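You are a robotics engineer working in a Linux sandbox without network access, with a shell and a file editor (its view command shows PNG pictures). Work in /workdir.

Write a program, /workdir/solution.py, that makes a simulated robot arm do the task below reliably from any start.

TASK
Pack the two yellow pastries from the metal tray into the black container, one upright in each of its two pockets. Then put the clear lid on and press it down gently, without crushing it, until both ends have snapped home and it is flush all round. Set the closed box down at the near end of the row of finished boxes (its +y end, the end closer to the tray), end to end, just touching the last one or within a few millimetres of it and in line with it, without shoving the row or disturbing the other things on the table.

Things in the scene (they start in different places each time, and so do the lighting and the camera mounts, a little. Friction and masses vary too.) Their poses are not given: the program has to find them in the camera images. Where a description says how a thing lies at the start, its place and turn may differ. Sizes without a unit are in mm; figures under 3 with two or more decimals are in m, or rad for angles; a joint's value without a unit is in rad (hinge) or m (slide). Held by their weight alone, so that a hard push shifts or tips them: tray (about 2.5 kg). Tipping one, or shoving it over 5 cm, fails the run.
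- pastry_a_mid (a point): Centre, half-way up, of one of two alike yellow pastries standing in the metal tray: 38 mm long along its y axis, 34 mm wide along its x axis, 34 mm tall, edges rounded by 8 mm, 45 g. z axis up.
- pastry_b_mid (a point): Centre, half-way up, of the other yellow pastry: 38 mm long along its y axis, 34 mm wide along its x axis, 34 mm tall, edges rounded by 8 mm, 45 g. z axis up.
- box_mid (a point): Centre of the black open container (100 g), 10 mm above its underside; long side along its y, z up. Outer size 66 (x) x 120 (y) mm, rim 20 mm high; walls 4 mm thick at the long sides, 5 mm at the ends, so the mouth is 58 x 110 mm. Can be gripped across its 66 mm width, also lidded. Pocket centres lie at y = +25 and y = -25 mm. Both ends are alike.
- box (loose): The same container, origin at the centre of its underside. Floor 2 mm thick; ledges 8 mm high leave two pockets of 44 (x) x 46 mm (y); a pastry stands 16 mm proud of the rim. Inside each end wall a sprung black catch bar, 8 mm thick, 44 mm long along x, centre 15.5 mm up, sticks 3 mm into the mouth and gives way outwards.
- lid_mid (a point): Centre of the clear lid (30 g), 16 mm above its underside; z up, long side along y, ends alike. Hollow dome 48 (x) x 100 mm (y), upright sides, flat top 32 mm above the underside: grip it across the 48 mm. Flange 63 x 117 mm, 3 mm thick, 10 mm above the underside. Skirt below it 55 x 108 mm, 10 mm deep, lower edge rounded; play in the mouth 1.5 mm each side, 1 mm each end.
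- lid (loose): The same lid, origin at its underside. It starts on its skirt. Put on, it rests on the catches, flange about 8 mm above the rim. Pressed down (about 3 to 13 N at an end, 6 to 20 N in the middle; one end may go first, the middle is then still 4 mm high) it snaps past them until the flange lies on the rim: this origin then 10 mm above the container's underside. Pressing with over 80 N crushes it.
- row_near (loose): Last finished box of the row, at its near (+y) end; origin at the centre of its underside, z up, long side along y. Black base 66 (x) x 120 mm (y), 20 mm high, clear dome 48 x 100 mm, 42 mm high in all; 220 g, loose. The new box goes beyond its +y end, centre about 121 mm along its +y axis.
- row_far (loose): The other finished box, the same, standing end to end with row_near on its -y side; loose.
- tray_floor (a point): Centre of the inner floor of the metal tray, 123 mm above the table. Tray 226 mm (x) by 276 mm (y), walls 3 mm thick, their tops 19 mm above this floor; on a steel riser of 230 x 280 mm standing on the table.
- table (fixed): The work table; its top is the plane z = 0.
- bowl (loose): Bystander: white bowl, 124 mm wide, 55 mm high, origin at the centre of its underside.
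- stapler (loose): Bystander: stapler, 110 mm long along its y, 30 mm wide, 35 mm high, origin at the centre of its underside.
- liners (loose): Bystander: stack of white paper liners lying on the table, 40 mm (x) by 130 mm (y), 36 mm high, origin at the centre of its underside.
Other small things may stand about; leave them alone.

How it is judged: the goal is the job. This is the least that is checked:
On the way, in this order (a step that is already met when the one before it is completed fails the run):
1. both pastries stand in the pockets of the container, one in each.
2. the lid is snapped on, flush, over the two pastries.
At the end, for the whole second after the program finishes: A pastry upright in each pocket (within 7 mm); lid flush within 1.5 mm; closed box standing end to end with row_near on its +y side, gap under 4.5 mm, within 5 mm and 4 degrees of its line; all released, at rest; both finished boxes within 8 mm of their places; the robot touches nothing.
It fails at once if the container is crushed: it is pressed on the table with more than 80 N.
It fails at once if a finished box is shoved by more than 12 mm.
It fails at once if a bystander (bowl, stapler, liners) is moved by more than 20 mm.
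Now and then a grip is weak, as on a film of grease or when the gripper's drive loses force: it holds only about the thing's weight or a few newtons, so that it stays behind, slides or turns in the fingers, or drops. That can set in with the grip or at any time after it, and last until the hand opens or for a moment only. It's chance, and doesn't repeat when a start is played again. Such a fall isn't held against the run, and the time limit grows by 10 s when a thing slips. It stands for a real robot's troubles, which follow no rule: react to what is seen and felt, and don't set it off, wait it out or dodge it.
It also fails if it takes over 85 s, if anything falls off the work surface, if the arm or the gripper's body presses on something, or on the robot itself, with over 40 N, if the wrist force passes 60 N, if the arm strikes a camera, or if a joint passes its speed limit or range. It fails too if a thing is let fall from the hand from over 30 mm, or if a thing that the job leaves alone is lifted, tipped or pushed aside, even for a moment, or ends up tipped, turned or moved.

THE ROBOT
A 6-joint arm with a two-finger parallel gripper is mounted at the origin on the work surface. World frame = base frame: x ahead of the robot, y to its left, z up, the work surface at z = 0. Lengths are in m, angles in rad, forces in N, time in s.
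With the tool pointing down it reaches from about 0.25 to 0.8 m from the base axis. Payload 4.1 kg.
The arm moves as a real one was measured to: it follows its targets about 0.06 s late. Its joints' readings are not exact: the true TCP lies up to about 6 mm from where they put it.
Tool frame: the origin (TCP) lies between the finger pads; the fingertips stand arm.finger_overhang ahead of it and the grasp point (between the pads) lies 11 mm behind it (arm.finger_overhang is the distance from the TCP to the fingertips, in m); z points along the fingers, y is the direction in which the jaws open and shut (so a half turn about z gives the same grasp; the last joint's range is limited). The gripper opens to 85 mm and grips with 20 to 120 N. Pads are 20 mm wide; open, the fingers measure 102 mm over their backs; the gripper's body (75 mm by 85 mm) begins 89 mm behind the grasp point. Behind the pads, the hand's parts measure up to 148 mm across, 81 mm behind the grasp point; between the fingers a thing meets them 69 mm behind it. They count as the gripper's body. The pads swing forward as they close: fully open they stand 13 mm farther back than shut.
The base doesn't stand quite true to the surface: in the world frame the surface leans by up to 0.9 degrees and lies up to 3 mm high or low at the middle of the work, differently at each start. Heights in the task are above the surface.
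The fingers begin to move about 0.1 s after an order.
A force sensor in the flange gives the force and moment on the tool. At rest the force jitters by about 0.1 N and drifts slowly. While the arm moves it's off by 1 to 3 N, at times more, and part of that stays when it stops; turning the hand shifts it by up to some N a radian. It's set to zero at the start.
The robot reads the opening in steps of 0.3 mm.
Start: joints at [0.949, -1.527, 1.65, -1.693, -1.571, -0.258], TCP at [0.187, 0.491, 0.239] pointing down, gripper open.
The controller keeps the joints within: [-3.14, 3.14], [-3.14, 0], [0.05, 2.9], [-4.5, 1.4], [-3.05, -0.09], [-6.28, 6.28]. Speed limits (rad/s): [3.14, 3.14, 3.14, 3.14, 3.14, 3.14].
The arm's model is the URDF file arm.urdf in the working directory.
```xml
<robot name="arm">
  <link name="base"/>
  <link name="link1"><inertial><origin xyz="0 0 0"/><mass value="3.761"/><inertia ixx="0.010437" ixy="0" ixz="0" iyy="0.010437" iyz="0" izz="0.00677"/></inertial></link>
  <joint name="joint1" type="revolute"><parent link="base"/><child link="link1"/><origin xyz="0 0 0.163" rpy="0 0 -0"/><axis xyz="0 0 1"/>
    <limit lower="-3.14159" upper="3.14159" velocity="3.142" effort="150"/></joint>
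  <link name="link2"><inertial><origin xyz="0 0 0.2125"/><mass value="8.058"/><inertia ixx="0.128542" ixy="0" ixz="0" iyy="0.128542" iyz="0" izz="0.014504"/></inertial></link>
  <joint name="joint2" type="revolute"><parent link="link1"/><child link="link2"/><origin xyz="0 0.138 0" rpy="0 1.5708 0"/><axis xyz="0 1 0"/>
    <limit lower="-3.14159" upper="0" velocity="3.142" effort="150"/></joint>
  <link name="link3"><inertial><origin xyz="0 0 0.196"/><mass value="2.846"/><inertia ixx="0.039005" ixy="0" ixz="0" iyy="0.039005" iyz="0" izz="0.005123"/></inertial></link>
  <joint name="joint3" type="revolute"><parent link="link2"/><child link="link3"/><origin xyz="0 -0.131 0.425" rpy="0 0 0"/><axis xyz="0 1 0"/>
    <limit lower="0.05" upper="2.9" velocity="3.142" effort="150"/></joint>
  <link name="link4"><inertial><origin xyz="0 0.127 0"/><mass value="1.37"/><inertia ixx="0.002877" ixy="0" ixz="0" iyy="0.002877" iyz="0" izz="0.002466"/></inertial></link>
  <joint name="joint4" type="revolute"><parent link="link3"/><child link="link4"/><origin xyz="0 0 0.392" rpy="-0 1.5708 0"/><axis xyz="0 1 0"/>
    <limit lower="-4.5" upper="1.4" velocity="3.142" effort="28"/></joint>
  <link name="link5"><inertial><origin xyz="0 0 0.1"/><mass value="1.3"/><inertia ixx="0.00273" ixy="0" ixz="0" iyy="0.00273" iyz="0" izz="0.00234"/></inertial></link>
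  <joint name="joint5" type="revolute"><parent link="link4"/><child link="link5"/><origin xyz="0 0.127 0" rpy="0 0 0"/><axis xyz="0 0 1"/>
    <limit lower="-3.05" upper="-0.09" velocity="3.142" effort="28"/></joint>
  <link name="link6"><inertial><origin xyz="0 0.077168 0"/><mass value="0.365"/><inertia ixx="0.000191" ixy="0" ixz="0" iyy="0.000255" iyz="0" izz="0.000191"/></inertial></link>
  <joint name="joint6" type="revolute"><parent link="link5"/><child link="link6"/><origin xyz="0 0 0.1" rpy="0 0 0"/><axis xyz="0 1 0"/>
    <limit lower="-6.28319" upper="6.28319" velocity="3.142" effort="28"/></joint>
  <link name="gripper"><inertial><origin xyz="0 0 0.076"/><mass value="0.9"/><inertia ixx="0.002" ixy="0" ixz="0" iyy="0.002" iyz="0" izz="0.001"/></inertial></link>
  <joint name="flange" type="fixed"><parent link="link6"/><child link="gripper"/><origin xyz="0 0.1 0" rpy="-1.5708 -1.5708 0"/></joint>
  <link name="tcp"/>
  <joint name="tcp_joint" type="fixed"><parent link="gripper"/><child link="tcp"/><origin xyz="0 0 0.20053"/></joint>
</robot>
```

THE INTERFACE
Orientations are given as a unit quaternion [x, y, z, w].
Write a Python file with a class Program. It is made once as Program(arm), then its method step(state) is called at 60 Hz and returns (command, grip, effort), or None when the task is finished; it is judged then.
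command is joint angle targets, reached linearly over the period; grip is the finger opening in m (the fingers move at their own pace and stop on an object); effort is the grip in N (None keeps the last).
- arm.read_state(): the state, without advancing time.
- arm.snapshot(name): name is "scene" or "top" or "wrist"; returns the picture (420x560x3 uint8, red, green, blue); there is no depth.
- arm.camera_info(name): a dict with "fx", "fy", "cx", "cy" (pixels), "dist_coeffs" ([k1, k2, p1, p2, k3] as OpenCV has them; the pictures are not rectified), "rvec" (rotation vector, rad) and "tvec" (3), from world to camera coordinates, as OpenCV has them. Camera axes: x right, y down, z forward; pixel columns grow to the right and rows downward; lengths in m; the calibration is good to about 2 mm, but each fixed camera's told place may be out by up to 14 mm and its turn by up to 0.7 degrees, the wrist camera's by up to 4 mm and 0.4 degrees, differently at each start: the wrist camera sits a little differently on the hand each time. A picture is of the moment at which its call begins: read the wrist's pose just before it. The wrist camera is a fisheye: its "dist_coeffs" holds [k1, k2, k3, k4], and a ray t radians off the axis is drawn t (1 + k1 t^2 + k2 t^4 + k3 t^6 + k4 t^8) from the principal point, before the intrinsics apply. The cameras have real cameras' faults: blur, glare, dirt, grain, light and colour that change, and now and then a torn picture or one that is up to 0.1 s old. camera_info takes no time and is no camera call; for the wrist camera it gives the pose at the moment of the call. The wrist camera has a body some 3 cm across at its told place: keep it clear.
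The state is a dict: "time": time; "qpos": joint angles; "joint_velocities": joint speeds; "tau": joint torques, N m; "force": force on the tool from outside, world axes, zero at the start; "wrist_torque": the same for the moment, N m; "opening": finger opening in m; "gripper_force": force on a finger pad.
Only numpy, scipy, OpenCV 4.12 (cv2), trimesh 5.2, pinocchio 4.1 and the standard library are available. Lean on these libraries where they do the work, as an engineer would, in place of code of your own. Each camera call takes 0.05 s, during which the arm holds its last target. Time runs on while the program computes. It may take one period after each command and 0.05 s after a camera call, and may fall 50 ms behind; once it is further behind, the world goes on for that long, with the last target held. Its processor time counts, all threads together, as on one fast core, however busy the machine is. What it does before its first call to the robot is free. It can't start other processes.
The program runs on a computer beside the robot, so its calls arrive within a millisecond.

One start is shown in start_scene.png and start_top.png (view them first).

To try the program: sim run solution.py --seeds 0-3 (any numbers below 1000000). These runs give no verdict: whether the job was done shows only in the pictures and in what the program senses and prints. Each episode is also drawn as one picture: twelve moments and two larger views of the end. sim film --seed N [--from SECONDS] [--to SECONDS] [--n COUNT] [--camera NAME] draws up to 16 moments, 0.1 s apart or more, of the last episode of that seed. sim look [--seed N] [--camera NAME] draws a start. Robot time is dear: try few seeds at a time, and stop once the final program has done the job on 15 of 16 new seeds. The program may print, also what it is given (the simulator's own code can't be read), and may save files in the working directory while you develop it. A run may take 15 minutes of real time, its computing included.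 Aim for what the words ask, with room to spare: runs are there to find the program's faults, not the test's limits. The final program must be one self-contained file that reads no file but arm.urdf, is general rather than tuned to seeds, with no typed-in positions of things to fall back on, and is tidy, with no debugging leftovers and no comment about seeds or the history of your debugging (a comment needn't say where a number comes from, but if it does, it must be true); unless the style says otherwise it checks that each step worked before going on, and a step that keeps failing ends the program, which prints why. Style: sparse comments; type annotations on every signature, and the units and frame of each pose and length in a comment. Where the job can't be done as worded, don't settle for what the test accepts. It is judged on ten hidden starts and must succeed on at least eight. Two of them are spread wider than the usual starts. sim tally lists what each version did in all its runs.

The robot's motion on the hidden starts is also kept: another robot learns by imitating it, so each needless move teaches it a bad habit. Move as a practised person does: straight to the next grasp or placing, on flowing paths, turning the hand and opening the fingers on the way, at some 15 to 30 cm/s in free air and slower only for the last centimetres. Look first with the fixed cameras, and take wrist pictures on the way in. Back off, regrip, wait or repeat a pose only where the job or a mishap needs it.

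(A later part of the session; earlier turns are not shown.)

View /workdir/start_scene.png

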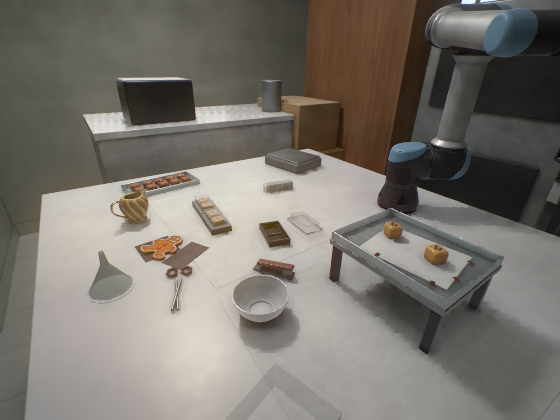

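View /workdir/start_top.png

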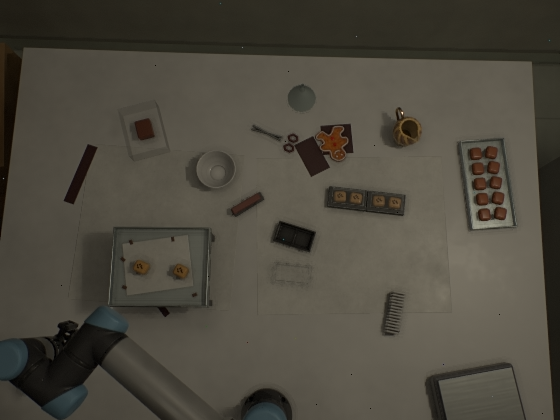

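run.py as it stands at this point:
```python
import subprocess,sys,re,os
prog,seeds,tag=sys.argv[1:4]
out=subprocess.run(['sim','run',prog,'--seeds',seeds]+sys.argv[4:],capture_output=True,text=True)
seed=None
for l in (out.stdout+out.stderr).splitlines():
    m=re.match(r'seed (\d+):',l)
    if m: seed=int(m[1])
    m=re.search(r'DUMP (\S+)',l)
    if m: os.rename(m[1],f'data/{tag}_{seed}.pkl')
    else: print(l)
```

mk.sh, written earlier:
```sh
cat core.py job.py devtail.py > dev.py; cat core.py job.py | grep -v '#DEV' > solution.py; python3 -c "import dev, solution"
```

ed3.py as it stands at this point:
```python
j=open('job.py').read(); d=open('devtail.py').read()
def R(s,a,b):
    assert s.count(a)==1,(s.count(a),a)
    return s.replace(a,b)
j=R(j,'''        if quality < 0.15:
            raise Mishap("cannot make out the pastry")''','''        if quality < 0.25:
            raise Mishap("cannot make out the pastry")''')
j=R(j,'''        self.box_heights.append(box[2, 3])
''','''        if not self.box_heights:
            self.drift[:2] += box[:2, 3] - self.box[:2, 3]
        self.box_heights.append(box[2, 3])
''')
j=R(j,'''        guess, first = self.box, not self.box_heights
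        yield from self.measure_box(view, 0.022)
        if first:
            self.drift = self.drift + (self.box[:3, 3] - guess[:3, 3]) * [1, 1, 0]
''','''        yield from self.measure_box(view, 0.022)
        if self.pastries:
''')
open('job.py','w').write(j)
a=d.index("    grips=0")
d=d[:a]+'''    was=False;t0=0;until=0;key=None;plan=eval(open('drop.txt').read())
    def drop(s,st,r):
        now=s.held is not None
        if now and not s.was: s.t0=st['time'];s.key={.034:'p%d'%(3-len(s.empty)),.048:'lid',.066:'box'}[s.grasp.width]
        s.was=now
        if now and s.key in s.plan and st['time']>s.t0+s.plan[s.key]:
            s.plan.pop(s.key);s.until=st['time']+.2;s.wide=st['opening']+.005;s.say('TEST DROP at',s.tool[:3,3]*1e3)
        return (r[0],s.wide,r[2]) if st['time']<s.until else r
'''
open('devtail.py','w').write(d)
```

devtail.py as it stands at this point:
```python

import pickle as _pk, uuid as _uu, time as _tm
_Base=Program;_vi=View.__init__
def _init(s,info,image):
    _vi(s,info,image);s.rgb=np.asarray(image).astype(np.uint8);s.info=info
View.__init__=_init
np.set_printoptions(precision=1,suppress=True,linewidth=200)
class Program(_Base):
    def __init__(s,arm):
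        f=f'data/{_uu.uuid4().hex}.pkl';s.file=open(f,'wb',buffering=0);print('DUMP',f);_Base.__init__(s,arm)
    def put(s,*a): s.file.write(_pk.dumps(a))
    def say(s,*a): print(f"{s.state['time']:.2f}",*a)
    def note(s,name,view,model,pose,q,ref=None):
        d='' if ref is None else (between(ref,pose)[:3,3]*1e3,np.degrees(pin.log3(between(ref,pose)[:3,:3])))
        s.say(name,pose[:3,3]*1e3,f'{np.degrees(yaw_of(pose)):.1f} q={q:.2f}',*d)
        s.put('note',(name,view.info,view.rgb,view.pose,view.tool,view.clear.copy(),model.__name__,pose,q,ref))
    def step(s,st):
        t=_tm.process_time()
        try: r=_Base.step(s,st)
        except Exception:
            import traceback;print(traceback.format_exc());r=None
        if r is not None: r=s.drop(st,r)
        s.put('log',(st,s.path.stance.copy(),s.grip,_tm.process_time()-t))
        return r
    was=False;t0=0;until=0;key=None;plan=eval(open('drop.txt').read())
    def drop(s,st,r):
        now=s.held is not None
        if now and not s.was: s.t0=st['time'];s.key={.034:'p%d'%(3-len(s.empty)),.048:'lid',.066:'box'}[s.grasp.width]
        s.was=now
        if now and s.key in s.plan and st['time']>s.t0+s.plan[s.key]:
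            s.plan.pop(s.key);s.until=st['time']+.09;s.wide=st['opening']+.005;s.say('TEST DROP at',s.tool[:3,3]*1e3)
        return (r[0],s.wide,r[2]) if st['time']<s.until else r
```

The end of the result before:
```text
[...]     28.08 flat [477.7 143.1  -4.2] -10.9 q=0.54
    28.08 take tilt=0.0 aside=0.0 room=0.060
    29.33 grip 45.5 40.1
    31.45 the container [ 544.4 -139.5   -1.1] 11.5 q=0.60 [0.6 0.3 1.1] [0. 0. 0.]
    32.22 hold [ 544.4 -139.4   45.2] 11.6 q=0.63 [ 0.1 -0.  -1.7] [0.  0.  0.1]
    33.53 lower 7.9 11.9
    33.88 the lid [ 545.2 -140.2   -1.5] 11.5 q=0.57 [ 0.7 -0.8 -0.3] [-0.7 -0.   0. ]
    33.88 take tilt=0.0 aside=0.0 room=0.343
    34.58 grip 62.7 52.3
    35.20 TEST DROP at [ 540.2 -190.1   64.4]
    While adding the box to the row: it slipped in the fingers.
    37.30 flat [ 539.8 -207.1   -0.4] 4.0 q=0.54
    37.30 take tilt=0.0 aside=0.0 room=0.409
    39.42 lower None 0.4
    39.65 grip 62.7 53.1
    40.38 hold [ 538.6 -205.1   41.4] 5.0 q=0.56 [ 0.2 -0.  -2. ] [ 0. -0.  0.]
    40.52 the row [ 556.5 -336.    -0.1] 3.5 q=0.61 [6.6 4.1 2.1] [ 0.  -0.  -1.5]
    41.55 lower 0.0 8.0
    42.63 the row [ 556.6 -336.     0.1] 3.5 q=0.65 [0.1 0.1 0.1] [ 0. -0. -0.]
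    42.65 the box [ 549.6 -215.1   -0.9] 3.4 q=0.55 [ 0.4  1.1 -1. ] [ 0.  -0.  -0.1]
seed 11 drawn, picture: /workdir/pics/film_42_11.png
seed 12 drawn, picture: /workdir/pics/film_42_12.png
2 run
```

```bash
cd /workdir && python3 - <<'EOF'
d=open('devtail.py').read()
d=d.replace("and st['time']>s.t0+s.plan[s.key]:","and (st['time']>s.t0+s.plan[s.key] if s.plan[s.key]>0 else apart(s.tool,s.box)<-s.plan[s.key]):")
open('devtail.py','w').write(d)
EOF
sh mk.sh; echo "{'p1':1.2,'lid':-0.002}" > drop.txt && python3 run.py dev.py 9-10 x | grep -v -e 'lid?' -e pads -e spots -e rows -e boxes
```

```text
seed 9: ran (59.3 s)
  peaks (forces smoothed over 0.04 s; joint_speed as a share of its limit): {'wrist_N': 34.61, 'joint_speed': 0.6}
  printed:
    2.32 the pastry [517.6 320.9 132.3] -31.3 q=0.52 [ 5.6 -6.6 -7.7] [  0.   -0.  -31.3]
    2.32 take tilt=0.0 aside=0.0 room=0.000
    3.37 grip 32.5 25.9
    3.47 other [554.9 222.3 131.5] 18.2 q=0.55 [ 1.3  0.4 -0.8] [ 0.   0.  18.2]
    4.58 TEST DROP at [496.6  97.  191.7]
    While packing a pastry: it slipped in the fingers.
    6.15 fallen? [(0.18, array([573.5,   3.3,  20. ])), (0.0, array([669.5,  63.3,  20. ])), (0.0, array([ 726.5, -110.7,   20. ]))]
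    7.33 the pastry [573.9   1.1  14.9] 0.3 q=0.62 [ 0.3 -2.1 -2.1] [0.  0.  0.3]
    7.33 tumbled False False
    7.40 take tilt=0.0 aside=0.0 room=0.089
    8.85 lower 0.0 10.4
    While packing a pastry: the fingers came down on something.
    9.83 fallen? [(0.17, array([573.9,   1.1,  20. ])), (0.0, array([654.9, -37.9,  20. ]))]
    10.65 the pastry [573.9   1.   14.8] -0.1 q=0.62 [ 0.  -0.1 -2.2] [ 0.  -0.  -0.1]
    10.65 tumbled False False
    11.53 take tilt=0.0 aside=0.0 room=0.051
    13.37 lower None 0.4
    13.63 grip 36.3 27.0
    17.20 lower 0.0 8.5
    19.25 the pastry [546.7 330.8 132.2] -1.1 q=0.55 [-0.6  0.1 -7.8] [ 0. -0. -1.]
    19.83 side 0.01 [546.9 331.3 132.2] -1.8 q=0.00
    21.22 side 0.24 [545.  333.  132.2] -90.2 q=0.00
    21.22 tumbled True True
    21.42 take tilt=0.0 aside=0.0 room=0.000
    22.37 grip 36.6 27.1
    27.75 lower 0.1 10.8
    31.27 the pastry [540.7 325.4 134. ] 31.7 q=0.54 [-8.4 -1.2 -6. ] [0.  0.  0.5]
    31.27 take tilt=0.0 aside=0.0 room=0.000
    32.43 grip 32.5 26.4
    34.95 held [ 470.1 -184.5   85.7] 10.0 q=0.32 [-0.   0.   2.2] [ 0. -0. -0.]
    35.03 the container [ 470.8 -163.1   -1.5] 12.5 q=0.52 [ 4.3 -4.2 -1.5] [0.  0.  2.5]
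    36.17 lower 0.2 7.7
    36.92 the container [ 470.6 -162.8   -2.5] 12.7 q=0.50 [-0.1  0.4 -1. ] [0.  0.  0.1]
    36.92 packed 0.43 [ 476.4 -187.4   16.5] 11.4 q=0.55 [ 0.3 -0.3  0. ] [ 0.  -0.  -1.2]
    39.12 the pastry [555.  223.5 130.7] 18.0 q=0.53 [ 0.5  0.9 -1.6] [ 0.  -0.  -0.2]
    39.12 take tilt=0.0 aside=0.0 room=0.000
    39.98 grip 32.5 25.6
    42.03 held [ 465.1 -138.5   83. ] 12.6 q=0.36 [-0.  -0.   1.6] [ 0. -0. -0.]
    42.12 the container [ 470.5 -163.    -2.1] 12.6 q=0.55 [-0.2 -0.2 -0.1] [ 0.  -0.  -0.1]
    43.42 lower 0.0 4.4
    44.18 the container [ 470.5 -163.    -2.2] 12.6 q=0.53 [ 0.  -0.  -0.1] [ 0. -0. -0.]
    44.18 packed 0.43 [ 465.9 -139.9   16.8] 11.5 q=0.46 [ 0.5 -1.4  0. ] [ 0.  -0.  -1.1]
    45.32 the lid [420.1  -0.2  -2.8] 14.0 q=0.42 [ 0.3 -1.9 -0.7] [0.  0.  0.2]
    45.32 take tilt=0.0 aside=0.0 room=0.100
    46.20 grip 45.5 39.6
    47.30 TEST DROP at [ 469.9 -161.3   79.8]
    47.53 hold [ 470.3 -161.1   44.5] 12.6 q=0.50 [ 0.3  2.  -3.1] [ 0. -0.  0.]
    While putting the lid on: it slipped in the fingers.
    50.40 flat [ 471.5 -163.9   14.2] 13.3 q=0.49
    50.40 under [ 471.  -163.3   -2.1] 13.0 q=0.31 [ 0.4 -0.3  0. ] [0.  0.  0.4]
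    53.02 lower 5.3 7.0
    53.80 the lid [ 471.4 -163.6   -1.6] 12.8 q=0.56 [ 0.3 -0.4 -0.5] [-0.4  0.  -0.2]
    53.80 take tilt=0.0 aside=0.0 room=0.259
    54.68 grip 62.7 51.2
    55.85 hold [557.7 -76.8  38.9] 15.0 q=0.56 [-0.   0.5 -3.6] [-0.  0. -0.]
    55.98 the row [ 595.4 -209.6   -4.4] 15.5 q=0.47 [ 1.9 -1.3 -2.3] [0.  0.  0.5]
    56.92 lower 0.0 10.0
    57.98 the row [ 595.6 -210.    -4.4] 15.5 q=0.52 [ 0.1 -0.4  0. ] [ 0. -0. -0.]
    58.00 the box [563.1 -93.   -3.1] 15.5 q=0.55 [-0.1  1.4  1.3] [0.  0.  0.1]
seed 10: ran (47.65 s)
  peaks (forces smoothed over 0.04 s; joint_speed as a share of its limit): {'wrist_N': 36.28, 'joint_speed': 0.7}
  printed:
    2.32 the pastry [442.2 477.3 137.7] -8.5 q=0.57 [-0.8  1.3 -2.3] [ 0.  -0.  -8.5]
    2.32 take tilt=0.0 aside=0.0 room=0.000
    3.18 grip 32.5 25.7
    3.47 other [448.5 347.  138.3] 20.7 q=0.57 [ 0.3 -1.4  0.6] [ 0.   0.  20.7]
    4.40 TEST DROP at [469.9 247.7 191.8]
    While packing a pastry: it slipped in the fingers.
    5.97 fallen? [(0.14, array([410.1, 142.1,  20. ])), (0.0, array([704.1, -43.9,  20. ])), (0.0, array([602.1, 256.1,  20. ]))]
    7.13 the pastry [406.8 141.4  17.6] -88.4 q=0.63 [-3.2 -0.7  0.6] [  0.   -0.  -88.4]
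    7.13 take tilt=0.0 aside=0.0 room=0.066
    9.70 lower None 0.5
    10.00 grip 32.5 25.7
    11.57 held [503.5 -31.5  82.5] 10.0 q=0.28 [ 0.   0.  -1.3] [-0.  0. -0.]
    11.65 the container [502.7 -11.2   0.1] 8.5 q=0.57 [ 2.7 -5.   0.1] [ 0.  -0.  -1.5]
    12.82 lower 0.0 6.8
    13.57 the container [502.7 -11.1  -0.7] 8.5 q=0.49 [ 0.   0.1 -0.8] [ 0. -0. -0.]
    13.57 packed 0.51 [507.3 -37.7  18.3] 10.0 q=0.50 [ 0.6 -1.9 -0. ] [0.  0.  1.5]
    15.65 the pastry [448.3 348.1 138. ] 20.6 q=0.64 [0.3 1.3 0.3] [ 0. -0. -0.]
    15.65 take tilt=0.0 aside=0.0 room=0.000
    16.50 grip 32.5 26.0
    18.40 held [499.   13.5  83.7] 8.5 q=0.40 [-0.  -0.   0.7] [-0. -0.  0.]
    18.48 the container [502.4 -11.3  -1.1] 8.7 q=0.55 [-0.3 -0.1 -0.8] [0.  0.  0.2]
    19.75 lower 0.0 4.9
    20.52 the container [502.5 -11.2  -0.6] 8.5 q=0.51 [0.  0.  0.1] [ 0.  -0.  -0.2]
    20.52 packed 0.53 [500.   11.4  18.4] 8.8 q=0.31 [ 0.9 -2.3  0. ] [0.  0.  0.3]
    21.92 the lid [ 501.6 -214.7   -1.4] 8.5 q=0.46 [ 0.3 -4.7 -0.8] [0.  0.  0.1]
    21.92 take tilt=0.0 aside=0.0 room=0.460
    22.80 grip 45.2 41.4
    24.03 TEST DROP at [502.5 -12.4  80.8]
    24.27 hold [503.4 -11.3  45.6] 8.6 q=0.50 [ 0.9 -0.3 -2.8] [0.  0.  0.1]
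    While putting the lid on: it slipped in the fingers.
    27.13 flat [504.   -6.9  -0.7] 9.1 q=0.46
    27.13 under [503.4 -10.8  -0.6] 8.3 q=0.35 [1.  0.3 0. ] [ 0.  -0.  -0.2]
    29.50 lower 0.8 12.1
    30.20 take tilt=0.0 aside=0.0 room=0.256
    31.50 lower None 0.4
    31.88 grip 45.2 42.5
    34.27 lower 0.0 15.6
    36.52 flat [ 505.2 -214.5    3. ] 8.1 q=0.42
    36.52 take tilt=0.0 aside=0.0 room=0.459
    37.72 grip 44.9 41.0
    39.47 the container [503.2  -9.   -0.8] 8.7 q=0.59 [ 0.   1.8 -0.2] [0.  0.  0.4]
    40.23 hold [502.6  -7.7  44.4] 8.5 q=0.45 [-0.4  1.4 -3.9] [ 0.  -0.  -0.2]
    40.33 slid [503.5  -6.8  43.2] 7.8 q=0.64 [ 0.7  2.1 -5.1] [-0.   0.  -0.9]
    41.53 lower 8.4 13.0
    41.88 the lid [503.1  -8.8   0.6] 9.6 q=0.52 [-0.   0.3  0.2] [0.4 0.  0.9]
    41.88 take tilt=0.0 aside=0.0 room=0.254
    42.65 grip 62.7 51.1
    44.27 hold [ 570.8 -248.9   44.8] -0.0 q=0.54 [-0.7 -0.3  0.6] [-0.  0.  0.]
    44.40 the row [ 582.3 -391.9   -5.3] 1.0 q=0.55 [10.6 -7.3 -4.7] [0. 0. 1.]
    45.30 lower 0.0 12.5
    46.33 the row [ 582.3 -391.7   -6. ] 1.0 q=0.55 [ 0.   0.2 -0.7] [ 0. -0. -0.]
    46.35 the box [ 580.4 -270.4   -2.5] 0.9 q=0.60 [0.1 1.3 3.5] [ 0.  -0.  -0.1]
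seed 9 drawn, picture: /workdir/pics/film_44_9.png
seed 10 drawn, picture: /workdir/pics/film_44_10.png
2 run
```

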